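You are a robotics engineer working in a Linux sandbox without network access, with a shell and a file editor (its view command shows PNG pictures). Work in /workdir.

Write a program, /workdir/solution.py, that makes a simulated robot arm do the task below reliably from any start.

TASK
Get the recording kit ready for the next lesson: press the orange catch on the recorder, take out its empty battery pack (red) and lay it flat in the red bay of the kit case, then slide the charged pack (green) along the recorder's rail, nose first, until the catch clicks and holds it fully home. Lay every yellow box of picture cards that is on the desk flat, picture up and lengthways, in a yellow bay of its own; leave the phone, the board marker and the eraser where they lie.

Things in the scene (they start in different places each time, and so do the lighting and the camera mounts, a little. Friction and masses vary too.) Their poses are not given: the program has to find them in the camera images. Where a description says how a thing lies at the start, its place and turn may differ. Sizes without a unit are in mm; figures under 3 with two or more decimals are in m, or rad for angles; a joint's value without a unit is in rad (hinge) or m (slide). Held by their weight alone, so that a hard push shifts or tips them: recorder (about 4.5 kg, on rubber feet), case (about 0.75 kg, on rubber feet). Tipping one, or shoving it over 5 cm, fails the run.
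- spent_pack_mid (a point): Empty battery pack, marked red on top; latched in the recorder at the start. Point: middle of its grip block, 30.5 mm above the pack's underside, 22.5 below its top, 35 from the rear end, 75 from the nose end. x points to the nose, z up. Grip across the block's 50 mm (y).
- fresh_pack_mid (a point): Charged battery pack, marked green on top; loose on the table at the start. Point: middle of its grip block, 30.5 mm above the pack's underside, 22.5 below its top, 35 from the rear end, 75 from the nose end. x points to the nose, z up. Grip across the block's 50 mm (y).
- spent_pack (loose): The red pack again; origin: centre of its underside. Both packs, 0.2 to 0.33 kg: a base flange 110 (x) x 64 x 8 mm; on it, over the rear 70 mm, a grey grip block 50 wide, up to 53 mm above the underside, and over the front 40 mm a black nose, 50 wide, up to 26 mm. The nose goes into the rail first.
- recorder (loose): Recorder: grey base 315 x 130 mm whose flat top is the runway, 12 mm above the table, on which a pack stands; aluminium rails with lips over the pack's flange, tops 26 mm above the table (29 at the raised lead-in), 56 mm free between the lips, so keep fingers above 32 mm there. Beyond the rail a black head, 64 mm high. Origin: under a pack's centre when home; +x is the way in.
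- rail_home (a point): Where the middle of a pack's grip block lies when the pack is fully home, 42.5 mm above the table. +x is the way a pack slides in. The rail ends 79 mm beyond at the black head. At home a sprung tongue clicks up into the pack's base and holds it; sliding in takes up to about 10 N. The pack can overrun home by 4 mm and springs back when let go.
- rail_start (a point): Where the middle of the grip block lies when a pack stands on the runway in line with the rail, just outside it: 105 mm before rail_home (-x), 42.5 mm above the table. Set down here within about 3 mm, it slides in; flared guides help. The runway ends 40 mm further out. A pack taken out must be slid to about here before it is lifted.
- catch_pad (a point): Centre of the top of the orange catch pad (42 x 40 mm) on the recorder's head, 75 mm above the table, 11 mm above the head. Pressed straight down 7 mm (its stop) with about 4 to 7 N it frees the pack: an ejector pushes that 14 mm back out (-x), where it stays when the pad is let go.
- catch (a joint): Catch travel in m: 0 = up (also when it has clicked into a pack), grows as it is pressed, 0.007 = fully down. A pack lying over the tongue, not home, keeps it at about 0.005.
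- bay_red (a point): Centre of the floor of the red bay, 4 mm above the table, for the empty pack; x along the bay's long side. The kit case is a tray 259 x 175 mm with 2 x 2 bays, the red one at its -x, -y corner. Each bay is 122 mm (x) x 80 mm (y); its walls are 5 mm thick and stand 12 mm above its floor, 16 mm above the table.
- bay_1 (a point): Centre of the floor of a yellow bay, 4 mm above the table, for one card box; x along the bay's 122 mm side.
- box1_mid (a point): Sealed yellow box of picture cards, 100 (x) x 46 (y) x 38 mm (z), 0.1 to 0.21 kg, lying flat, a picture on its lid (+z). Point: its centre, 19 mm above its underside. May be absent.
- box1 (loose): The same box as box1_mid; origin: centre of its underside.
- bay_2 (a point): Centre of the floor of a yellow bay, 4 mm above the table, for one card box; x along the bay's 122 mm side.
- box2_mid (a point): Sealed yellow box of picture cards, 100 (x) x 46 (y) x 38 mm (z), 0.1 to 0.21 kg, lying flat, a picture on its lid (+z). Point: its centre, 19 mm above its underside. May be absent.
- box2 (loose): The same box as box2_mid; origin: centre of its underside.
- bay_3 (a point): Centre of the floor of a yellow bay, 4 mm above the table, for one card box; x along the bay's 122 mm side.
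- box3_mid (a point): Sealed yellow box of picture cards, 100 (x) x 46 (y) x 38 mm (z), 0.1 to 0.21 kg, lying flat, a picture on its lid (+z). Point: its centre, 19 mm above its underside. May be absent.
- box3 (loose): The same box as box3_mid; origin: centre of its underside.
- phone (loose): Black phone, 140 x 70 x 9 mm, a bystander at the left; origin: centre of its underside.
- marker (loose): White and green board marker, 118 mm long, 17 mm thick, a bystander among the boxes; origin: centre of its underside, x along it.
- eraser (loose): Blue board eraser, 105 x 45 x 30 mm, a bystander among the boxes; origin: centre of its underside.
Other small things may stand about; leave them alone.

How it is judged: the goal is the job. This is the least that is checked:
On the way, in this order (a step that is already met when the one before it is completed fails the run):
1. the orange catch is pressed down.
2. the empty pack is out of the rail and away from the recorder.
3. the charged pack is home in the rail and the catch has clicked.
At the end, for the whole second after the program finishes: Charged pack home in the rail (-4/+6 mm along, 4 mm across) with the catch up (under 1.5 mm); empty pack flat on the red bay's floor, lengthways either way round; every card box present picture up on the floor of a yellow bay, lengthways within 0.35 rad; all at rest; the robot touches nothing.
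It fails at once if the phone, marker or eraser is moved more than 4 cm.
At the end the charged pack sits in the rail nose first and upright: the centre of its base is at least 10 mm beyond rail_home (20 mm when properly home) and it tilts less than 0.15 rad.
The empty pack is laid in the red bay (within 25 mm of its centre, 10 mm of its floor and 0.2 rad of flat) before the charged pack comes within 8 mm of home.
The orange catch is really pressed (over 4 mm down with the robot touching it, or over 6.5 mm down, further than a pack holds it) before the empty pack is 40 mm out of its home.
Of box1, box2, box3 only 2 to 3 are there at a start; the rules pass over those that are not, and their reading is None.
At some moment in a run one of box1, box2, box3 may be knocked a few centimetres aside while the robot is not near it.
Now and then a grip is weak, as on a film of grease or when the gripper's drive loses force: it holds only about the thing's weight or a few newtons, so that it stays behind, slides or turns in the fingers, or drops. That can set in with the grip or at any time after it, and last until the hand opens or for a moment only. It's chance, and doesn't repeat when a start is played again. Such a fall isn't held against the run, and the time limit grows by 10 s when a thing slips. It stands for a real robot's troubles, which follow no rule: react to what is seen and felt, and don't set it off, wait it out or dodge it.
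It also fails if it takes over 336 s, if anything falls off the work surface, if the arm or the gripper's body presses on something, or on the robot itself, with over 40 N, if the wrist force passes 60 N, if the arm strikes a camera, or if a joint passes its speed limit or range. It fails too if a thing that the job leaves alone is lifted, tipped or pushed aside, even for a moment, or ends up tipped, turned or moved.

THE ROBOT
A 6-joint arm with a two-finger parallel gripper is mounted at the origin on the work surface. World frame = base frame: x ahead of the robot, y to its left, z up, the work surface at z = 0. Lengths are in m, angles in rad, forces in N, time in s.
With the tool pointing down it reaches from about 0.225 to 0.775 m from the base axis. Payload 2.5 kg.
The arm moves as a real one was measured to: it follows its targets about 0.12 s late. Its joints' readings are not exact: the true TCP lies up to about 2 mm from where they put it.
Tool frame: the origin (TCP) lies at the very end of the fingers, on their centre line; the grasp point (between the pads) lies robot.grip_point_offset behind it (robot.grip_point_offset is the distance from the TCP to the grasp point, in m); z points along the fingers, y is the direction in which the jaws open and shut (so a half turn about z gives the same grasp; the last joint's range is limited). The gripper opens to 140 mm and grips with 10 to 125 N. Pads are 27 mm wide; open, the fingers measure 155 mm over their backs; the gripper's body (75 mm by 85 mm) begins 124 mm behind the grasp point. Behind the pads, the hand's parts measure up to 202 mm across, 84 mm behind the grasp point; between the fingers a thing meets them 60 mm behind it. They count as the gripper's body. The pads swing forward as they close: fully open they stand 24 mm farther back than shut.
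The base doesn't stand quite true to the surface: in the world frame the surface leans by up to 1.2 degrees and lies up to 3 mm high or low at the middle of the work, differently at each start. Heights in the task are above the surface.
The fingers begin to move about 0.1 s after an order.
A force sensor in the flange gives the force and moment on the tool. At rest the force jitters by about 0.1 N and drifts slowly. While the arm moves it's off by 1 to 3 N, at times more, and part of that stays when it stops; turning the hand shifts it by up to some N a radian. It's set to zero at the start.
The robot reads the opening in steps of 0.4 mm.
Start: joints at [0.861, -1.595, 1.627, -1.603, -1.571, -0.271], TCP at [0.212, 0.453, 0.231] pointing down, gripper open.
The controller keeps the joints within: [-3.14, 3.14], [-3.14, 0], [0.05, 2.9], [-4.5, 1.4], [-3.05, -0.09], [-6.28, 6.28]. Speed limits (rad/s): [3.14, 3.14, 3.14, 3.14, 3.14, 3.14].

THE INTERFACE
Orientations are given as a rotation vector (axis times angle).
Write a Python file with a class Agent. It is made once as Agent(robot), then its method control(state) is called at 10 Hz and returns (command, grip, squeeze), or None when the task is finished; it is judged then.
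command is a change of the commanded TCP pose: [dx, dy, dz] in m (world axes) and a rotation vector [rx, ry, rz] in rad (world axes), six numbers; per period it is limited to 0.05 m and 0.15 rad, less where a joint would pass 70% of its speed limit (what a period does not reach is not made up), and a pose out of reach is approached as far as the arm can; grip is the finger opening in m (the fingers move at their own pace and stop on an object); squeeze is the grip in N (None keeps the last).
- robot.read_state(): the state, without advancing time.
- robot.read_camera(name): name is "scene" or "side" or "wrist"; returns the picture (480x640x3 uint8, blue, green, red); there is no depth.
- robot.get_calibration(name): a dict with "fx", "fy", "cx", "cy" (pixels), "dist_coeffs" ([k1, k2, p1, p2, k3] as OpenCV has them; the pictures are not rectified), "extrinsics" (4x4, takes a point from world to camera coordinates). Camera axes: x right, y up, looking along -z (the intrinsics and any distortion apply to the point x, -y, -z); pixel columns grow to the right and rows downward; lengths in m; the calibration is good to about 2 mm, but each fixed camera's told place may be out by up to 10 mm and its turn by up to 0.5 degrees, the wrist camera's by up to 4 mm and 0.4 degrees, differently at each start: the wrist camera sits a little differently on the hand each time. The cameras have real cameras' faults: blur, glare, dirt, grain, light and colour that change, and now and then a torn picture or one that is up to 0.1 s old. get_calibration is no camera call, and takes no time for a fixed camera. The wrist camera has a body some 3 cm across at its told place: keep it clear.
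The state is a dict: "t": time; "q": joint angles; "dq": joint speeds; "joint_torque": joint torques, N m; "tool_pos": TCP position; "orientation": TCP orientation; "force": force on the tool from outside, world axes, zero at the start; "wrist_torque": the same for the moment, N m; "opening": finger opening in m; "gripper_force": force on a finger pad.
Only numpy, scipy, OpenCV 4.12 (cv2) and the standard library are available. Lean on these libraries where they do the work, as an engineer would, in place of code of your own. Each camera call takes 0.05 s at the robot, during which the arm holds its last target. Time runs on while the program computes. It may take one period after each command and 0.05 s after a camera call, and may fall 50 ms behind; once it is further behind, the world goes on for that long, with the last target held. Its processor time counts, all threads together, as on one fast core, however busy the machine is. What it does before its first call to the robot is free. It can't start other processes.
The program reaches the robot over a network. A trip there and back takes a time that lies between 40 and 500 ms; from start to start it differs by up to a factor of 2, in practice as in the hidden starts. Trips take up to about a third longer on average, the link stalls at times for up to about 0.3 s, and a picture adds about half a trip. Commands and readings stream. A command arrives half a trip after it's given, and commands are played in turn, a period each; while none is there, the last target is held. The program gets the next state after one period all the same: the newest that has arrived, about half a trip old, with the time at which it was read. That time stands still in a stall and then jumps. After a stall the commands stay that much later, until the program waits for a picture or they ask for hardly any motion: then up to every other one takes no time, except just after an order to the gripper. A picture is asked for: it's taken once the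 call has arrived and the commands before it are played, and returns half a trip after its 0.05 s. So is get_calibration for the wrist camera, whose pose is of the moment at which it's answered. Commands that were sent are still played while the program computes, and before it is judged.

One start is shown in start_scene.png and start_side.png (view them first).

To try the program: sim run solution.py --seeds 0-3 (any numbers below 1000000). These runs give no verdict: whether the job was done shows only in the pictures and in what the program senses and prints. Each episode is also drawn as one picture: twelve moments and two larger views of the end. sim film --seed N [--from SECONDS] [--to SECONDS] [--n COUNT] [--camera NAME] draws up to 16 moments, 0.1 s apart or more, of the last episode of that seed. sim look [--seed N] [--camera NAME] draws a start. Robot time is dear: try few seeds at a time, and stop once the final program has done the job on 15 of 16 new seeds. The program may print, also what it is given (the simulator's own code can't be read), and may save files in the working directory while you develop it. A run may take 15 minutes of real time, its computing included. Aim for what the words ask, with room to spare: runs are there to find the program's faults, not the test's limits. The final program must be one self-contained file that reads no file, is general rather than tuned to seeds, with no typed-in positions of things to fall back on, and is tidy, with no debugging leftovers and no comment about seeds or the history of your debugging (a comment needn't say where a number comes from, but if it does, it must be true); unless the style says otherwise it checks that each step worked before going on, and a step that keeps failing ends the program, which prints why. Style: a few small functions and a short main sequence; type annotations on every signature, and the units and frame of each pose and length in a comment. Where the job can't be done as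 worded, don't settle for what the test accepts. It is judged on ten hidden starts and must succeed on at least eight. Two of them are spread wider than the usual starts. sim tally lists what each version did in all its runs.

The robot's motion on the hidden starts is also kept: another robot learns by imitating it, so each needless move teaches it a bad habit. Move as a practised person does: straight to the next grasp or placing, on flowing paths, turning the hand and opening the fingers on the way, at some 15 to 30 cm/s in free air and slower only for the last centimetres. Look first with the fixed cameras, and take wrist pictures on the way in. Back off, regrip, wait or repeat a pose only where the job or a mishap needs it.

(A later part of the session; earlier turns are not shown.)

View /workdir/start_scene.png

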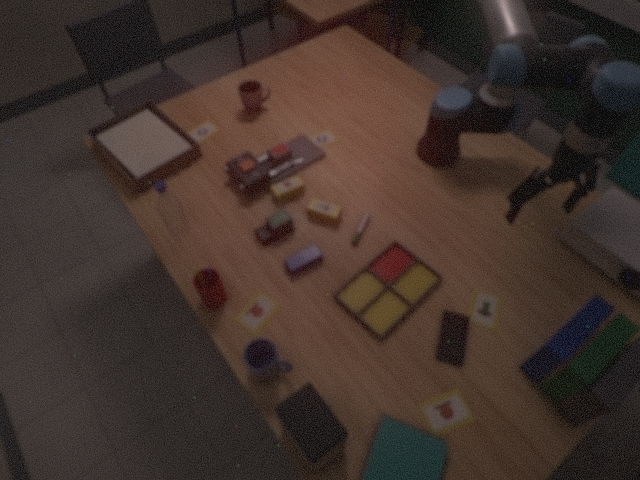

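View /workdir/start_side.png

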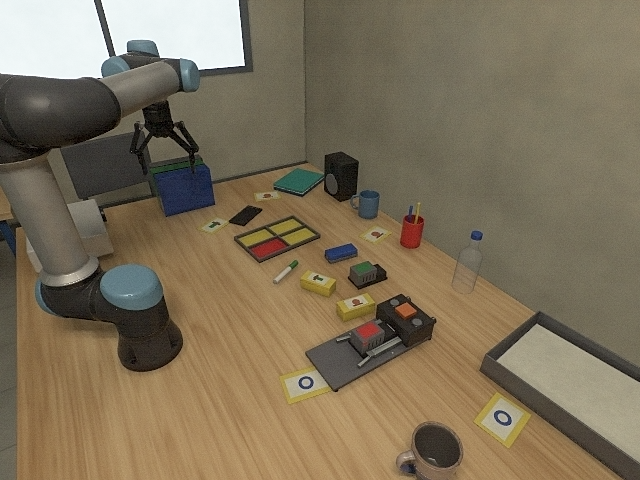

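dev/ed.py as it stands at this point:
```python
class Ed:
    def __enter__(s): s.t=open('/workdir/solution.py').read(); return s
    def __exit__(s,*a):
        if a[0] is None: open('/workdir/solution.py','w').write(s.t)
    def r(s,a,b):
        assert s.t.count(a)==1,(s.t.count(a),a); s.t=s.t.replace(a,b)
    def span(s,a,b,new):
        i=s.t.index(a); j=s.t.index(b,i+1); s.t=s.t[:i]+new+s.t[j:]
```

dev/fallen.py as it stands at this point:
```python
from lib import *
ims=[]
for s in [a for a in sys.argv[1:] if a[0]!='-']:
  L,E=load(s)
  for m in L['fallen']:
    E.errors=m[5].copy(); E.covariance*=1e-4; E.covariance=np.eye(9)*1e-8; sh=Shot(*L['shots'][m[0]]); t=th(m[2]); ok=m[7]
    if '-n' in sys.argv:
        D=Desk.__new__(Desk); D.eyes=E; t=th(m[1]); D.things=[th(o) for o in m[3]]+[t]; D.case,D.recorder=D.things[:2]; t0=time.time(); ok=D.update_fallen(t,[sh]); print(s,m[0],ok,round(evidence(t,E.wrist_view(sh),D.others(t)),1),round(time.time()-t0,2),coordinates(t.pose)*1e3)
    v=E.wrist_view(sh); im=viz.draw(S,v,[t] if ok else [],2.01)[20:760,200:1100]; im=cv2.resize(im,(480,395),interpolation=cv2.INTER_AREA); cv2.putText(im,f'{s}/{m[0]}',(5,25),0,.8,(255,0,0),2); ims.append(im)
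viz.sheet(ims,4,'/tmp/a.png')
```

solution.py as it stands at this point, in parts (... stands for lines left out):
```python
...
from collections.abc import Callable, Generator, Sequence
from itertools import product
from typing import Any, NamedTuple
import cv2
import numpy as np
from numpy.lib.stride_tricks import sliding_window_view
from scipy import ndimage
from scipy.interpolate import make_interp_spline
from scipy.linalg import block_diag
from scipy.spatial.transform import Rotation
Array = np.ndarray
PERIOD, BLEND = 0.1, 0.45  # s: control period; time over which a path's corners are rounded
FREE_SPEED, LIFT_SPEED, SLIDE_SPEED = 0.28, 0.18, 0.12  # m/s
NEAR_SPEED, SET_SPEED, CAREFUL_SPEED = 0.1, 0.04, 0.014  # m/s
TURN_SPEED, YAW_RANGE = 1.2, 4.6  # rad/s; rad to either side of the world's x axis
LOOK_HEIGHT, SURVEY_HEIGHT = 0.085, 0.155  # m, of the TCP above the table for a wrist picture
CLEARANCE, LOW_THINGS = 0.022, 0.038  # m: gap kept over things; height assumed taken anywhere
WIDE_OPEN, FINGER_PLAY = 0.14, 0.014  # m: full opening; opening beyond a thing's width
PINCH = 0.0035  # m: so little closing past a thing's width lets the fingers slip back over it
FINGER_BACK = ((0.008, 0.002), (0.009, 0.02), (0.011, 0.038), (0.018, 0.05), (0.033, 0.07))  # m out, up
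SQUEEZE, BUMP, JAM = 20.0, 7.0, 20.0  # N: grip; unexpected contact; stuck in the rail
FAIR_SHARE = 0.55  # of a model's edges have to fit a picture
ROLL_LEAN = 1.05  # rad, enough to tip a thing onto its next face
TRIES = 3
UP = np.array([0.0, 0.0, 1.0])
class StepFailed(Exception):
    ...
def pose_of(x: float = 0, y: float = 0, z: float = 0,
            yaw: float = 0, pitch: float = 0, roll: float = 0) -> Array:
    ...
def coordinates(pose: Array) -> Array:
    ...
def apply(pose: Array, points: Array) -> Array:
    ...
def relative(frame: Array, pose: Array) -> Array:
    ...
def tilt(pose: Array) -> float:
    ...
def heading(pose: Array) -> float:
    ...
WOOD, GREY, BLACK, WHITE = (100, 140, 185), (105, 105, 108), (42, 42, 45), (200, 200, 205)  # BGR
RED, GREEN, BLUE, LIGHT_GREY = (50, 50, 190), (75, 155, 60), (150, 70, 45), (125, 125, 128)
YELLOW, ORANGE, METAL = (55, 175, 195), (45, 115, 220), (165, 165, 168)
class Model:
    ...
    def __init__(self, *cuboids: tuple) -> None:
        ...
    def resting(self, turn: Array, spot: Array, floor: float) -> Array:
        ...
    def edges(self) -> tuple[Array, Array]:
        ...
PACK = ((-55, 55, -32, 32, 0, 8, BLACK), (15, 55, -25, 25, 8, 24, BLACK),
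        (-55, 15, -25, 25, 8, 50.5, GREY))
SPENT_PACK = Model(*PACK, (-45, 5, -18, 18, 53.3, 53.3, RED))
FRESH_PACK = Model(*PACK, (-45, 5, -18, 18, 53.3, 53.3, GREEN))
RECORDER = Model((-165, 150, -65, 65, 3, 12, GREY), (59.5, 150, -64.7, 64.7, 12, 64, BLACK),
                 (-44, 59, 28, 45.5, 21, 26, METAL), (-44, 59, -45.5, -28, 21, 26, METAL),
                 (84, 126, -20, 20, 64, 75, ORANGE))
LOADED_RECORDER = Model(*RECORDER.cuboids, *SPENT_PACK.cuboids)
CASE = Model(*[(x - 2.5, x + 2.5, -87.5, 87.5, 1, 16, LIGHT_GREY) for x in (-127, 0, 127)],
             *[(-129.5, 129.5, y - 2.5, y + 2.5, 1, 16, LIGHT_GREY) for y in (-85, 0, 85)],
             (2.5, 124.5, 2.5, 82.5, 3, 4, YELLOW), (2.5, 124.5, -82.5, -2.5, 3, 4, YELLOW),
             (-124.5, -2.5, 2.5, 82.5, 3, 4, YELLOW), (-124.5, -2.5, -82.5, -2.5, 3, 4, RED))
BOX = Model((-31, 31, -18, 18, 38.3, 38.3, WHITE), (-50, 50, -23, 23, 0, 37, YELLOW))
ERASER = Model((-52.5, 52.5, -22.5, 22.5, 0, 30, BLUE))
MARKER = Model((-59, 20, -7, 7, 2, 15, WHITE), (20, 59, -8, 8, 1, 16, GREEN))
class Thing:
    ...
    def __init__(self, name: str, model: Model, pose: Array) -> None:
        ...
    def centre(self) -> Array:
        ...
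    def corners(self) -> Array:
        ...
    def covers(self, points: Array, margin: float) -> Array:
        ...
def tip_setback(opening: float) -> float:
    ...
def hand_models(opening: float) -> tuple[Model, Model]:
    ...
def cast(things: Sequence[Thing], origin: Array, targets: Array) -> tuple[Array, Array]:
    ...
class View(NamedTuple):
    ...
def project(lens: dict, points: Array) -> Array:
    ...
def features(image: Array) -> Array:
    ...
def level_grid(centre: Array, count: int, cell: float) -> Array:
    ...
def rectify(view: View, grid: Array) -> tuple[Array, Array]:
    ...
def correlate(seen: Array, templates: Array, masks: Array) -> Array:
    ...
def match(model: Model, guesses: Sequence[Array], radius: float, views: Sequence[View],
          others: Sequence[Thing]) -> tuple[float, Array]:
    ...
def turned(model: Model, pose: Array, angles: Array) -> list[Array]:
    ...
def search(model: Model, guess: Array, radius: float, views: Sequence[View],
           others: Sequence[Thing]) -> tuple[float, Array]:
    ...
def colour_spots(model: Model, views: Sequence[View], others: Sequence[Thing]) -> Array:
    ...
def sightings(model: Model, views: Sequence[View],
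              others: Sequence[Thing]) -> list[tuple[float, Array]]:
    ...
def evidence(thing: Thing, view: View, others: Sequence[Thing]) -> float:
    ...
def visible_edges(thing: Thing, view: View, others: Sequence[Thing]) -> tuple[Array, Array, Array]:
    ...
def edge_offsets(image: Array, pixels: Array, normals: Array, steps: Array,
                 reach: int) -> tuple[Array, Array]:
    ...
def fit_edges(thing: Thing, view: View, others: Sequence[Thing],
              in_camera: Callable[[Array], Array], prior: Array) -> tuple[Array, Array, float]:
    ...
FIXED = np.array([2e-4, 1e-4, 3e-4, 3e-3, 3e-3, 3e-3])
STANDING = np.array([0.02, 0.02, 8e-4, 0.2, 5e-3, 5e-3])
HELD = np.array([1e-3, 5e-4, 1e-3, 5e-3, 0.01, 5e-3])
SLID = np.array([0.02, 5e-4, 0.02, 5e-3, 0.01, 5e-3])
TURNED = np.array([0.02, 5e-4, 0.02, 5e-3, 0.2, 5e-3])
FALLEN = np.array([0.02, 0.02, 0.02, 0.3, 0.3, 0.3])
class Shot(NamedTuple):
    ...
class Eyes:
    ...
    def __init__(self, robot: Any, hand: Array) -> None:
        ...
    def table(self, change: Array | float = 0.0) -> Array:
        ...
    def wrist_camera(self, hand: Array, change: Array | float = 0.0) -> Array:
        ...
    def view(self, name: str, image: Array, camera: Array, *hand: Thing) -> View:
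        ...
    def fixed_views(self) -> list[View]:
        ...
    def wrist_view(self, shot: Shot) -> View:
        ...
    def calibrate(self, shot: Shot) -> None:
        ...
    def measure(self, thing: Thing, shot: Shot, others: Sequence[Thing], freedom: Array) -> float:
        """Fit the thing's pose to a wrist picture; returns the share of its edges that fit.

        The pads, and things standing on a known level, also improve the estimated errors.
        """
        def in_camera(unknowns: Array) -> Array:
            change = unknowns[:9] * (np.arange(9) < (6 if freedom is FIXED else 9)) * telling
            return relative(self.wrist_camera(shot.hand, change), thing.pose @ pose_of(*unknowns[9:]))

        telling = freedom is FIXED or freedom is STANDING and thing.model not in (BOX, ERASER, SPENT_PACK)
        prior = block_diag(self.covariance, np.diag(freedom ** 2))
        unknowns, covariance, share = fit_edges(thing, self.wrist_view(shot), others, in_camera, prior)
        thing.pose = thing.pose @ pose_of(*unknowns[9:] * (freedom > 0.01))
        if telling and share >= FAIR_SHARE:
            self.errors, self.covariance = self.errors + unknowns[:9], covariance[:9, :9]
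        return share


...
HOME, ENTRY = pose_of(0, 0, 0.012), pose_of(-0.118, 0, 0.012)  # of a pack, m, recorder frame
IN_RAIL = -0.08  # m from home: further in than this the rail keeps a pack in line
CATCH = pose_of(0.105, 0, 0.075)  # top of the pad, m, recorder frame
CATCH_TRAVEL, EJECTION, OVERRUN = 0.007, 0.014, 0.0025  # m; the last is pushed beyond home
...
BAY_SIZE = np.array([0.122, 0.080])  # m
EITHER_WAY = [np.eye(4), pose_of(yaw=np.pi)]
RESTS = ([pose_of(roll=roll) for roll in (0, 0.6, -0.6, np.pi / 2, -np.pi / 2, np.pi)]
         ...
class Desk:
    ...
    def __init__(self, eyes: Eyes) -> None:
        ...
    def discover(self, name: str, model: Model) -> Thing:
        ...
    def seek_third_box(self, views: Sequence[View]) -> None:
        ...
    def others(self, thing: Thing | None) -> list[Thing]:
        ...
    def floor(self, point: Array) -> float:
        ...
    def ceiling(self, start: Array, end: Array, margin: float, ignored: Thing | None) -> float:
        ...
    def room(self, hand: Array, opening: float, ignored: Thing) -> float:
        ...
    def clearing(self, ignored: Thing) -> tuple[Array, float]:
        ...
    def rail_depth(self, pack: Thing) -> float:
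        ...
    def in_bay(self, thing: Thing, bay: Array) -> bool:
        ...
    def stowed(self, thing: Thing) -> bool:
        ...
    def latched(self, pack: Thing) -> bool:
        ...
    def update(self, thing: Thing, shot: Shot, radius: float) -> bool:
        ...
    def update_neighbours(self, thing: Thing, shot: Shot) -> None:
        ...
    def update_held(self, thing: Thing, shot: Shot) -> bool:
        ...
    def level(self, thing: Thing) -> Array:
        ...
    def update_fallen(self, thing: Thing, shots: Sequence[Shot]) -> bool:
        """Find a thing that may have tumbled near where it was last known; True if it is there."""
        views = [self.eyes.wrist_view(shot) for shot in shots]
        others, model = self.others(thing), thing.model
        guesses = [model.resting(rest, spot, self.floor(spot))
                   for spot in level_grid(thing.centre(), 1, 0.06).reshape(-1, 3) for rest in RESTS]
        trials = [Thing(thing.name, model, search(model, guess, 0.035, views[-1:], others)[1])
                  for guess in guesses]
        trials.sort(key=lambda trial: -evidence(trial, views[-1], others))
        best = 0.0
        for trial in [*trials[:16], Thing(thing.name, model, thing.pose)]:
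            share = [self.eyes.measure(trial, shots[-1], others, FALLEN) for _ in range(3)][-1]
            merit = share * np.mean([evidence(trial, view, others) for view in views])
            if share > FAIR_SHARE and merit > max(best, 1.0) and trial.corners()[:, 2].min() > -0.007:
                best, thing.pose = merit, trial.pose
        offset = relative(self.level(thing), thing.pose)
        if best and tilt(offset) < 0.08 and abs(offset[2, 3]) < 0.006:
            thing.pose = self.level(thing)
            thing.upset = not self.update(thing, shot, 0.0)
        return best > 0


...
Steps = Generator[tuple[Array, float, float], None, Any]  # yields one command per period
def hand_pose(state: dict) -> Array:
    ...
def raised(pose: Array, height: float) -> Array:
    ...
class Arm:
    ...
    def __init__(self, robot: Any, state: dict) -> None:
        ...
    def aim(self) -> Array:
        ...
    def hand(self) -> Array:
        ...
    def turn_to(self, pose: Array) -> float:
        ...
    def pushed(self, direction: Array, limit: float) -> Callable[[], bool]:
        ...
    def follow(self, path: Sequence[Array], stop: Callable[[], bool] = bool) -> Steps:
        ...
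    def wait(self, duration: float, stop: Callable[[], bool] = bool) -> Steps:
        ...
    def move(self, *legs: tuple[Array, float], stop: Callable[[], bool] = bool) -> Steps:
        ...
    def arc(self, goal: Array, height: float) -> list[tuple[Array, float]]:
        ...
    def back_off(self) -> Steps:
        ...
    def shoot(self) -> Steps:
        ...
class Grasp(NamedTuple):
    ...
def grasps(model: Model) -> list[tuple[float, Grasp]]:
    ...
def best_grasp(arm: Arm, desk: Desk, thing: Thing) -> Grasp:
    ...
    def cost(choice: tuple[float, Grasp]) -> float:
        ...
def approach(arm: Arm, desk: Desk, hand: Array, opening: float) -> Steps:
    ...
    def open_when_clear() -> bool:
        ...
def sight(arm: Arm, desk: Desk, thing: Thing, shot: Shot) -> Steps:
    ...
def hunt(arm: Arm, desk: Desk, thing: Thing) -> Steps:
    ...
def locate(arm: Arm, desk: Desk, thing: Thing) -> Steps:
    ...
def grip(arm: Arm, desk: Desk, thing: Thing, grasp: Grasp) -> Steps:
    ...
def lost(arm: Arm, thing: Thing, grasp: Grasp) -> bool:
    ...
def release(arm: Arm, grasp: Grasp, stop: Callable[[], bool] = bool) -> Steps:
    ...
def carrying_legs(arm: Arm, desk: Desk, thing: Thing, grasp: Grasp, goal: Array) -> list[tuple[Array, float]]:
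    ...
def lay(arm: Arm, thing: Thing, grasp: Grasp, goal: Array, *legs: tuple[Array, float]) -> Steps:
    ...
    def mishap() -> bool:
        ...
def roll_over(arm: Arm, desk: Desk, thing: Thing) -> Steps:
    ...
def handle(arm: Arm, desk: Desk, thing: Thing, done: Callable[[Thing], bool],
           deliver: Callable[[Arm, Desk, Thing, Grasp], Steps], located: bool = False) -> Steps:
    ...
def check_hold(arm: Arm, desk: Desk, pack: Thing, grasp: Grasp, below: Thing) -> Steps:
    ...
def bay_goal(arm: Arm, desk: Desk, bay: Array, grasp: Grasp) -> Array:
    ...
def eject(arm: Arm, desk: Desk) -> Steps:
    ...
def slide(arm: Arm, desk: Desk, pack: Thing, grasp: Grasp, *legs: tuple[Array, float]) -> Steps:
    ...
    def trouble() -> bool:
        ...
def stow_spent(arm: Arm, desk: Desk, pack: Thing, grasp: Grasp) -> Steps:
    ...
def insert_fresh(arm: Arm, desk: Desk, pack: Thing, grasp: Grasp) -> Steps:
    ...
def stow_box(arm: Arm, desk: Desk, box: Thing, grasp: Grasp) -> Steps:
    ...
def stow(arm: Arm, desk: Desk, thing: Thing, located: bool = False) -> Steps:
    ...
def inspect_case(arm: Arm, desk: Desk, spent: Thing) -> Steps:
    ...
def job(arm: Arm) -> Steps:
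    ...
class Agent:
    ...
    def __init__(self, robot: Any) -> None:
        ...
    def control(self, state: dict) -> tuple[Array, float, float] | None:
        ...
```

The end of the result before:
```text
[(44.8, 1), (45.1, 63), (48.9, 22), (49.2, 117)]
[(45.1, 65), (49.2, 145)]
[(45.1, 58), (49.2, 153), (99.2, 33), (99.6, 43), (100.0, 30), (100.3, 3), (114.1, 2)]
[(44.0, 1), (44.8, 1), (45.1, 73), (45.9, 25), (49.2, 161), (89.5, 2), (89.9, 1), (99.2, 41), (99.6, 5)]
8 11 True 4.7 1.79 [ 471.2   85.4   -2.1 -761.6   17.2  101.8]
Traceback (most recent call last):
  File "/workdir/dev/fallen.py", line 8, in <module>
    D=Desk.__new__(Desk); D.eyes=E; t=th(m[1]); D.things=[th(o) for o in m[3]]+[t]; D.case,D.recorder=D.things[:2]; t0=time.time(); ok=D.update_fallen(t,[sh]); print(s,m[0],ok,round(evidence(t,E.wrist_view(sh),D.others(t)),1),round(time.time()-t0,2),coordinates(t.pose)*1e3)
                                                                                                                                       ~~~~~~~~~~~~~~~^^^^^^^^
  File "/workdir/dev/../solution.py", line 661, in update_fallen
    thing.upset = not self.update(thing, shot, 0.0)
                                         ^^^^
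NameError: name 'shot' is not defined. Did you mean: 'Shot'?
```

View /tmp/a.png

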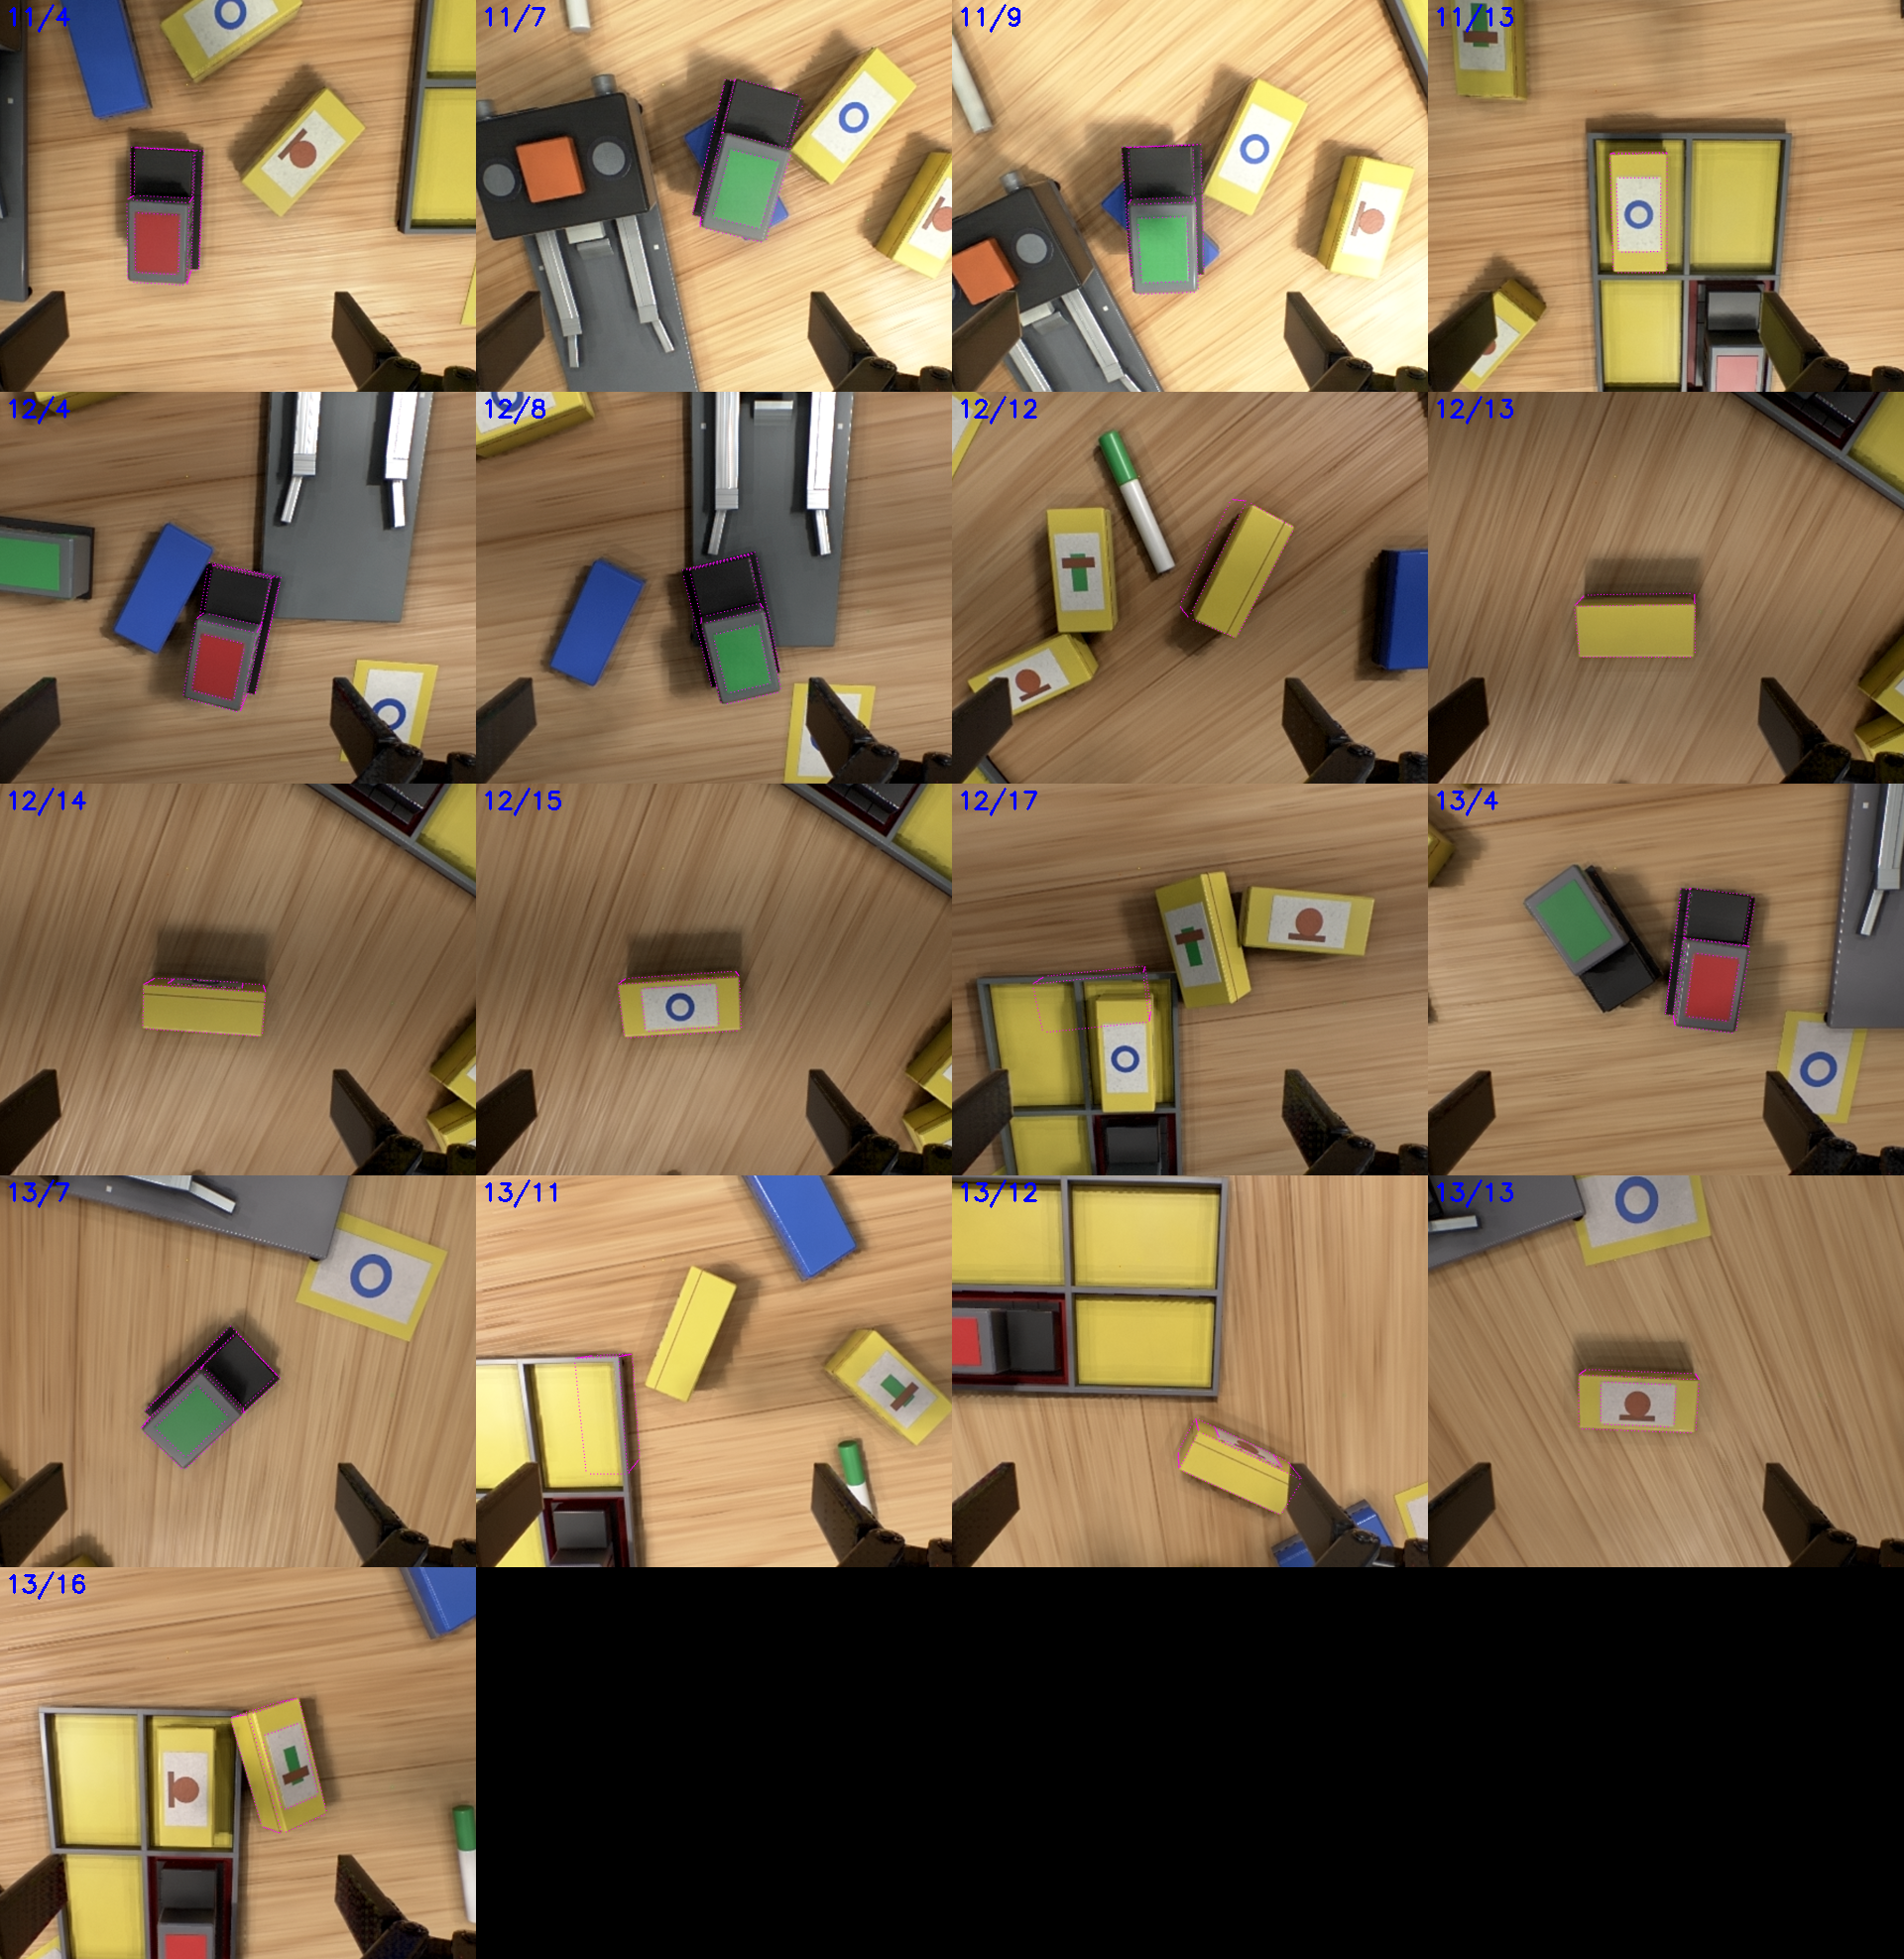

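```bash
cd /workdir/dev; python3 - <<'E'
from ed import Ed
with Ed() as e:
    e.span("        offset = relative(self.level","        return best > 0",'''        if best and tilt(thing.pose) < 0.2:
            level = Thing(thing.name, model, self.level(thing))
            share = [self.eyes.measure(level, shots[-1], others, STANDING) for _ in range(2)][-1]
            if share * evidence(level, views[-1], others) > 0.88 * best:
                thing.pose, thing.upset = level.pose, False
''')
    e.r("level_grid(thing.centre(), 1, 0.06)","level_grid(thing.centre(), int(len(shots) == 1), 0.06)")
    e.r("not in (BOX, ERASER, SPENT_PACK)","in (CASE, RECORDER, LOADED_RECORDER)")
E
python3 fallen.py 8 11 12 13 -n
```

View /tmp/a.png

```text
8 11 True 4.7 1.82 [ 471.2   85.4   -2.1 -761.6   17.2  101.8]
11 4 True 9.4 1.76 [ 383.4   27.1    0.  -165.1    0.     0. ]
11 7 True 14.0 1.72 [ 534.7   40.1   30.1 -653.5   -8.7    4.3]
11 9 True 14.7 1.65 [ 533.5   39.8   29.3 -618.3  -12.8   12.4]
11 13 True 6.7 1.72 [ 523.2 -252.3   -2.5 3040.3  -39.2    3.4]
12 4 True 10.6 1.75 [ 387.8 -157.2    6.3 -303.   -45.4 -185. ]
12 8 True 11.4 1.75 [ 414.9 -219.8   12.    83.     0.     0. ]
12 12 True 6.6 1.59 [  572.2     8.6    22.2 -1104.2   -34.7  1570.3]
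12 13 True 6.5 1.52 [  345.    124.9    38.5   453.9   -79.4 -3031.5]
12 14 True 5.2 1.44 [  338.9   132.9    40.  -2782.5    76.8  2703.5]
12 15 True 5.2 1.48 [  338.8   135.6     0.  -2667.1     0.      0. ]
12 17 True 6.0 1.57 [  591.8   272.1    13.6 -3017.1     5.7   594.2]
13 4 True 10.1 1.47 [ 400.3 -203.4    0.  -235.     0.     0. ]
13 7 True 9.1 1.5 [  406.7  -179.8     0.  -2251.      0.      0. ]
13 11 True 5.3 1.32 [ 604.8  197.4   26.4 2572.1  136.  1559.3]
13 12 True 5.2 1.36 [ 603.4  199.1   25.4 2560.6  -27.5 1575.3]
13 13 True 3.9 1.41 [ 349.3 -147.3    0.  -459.2    0.     0. ]
13 16 True 5.9 1.48 [552.  262.6  10.1 160.6  -7.9 494.1]
```

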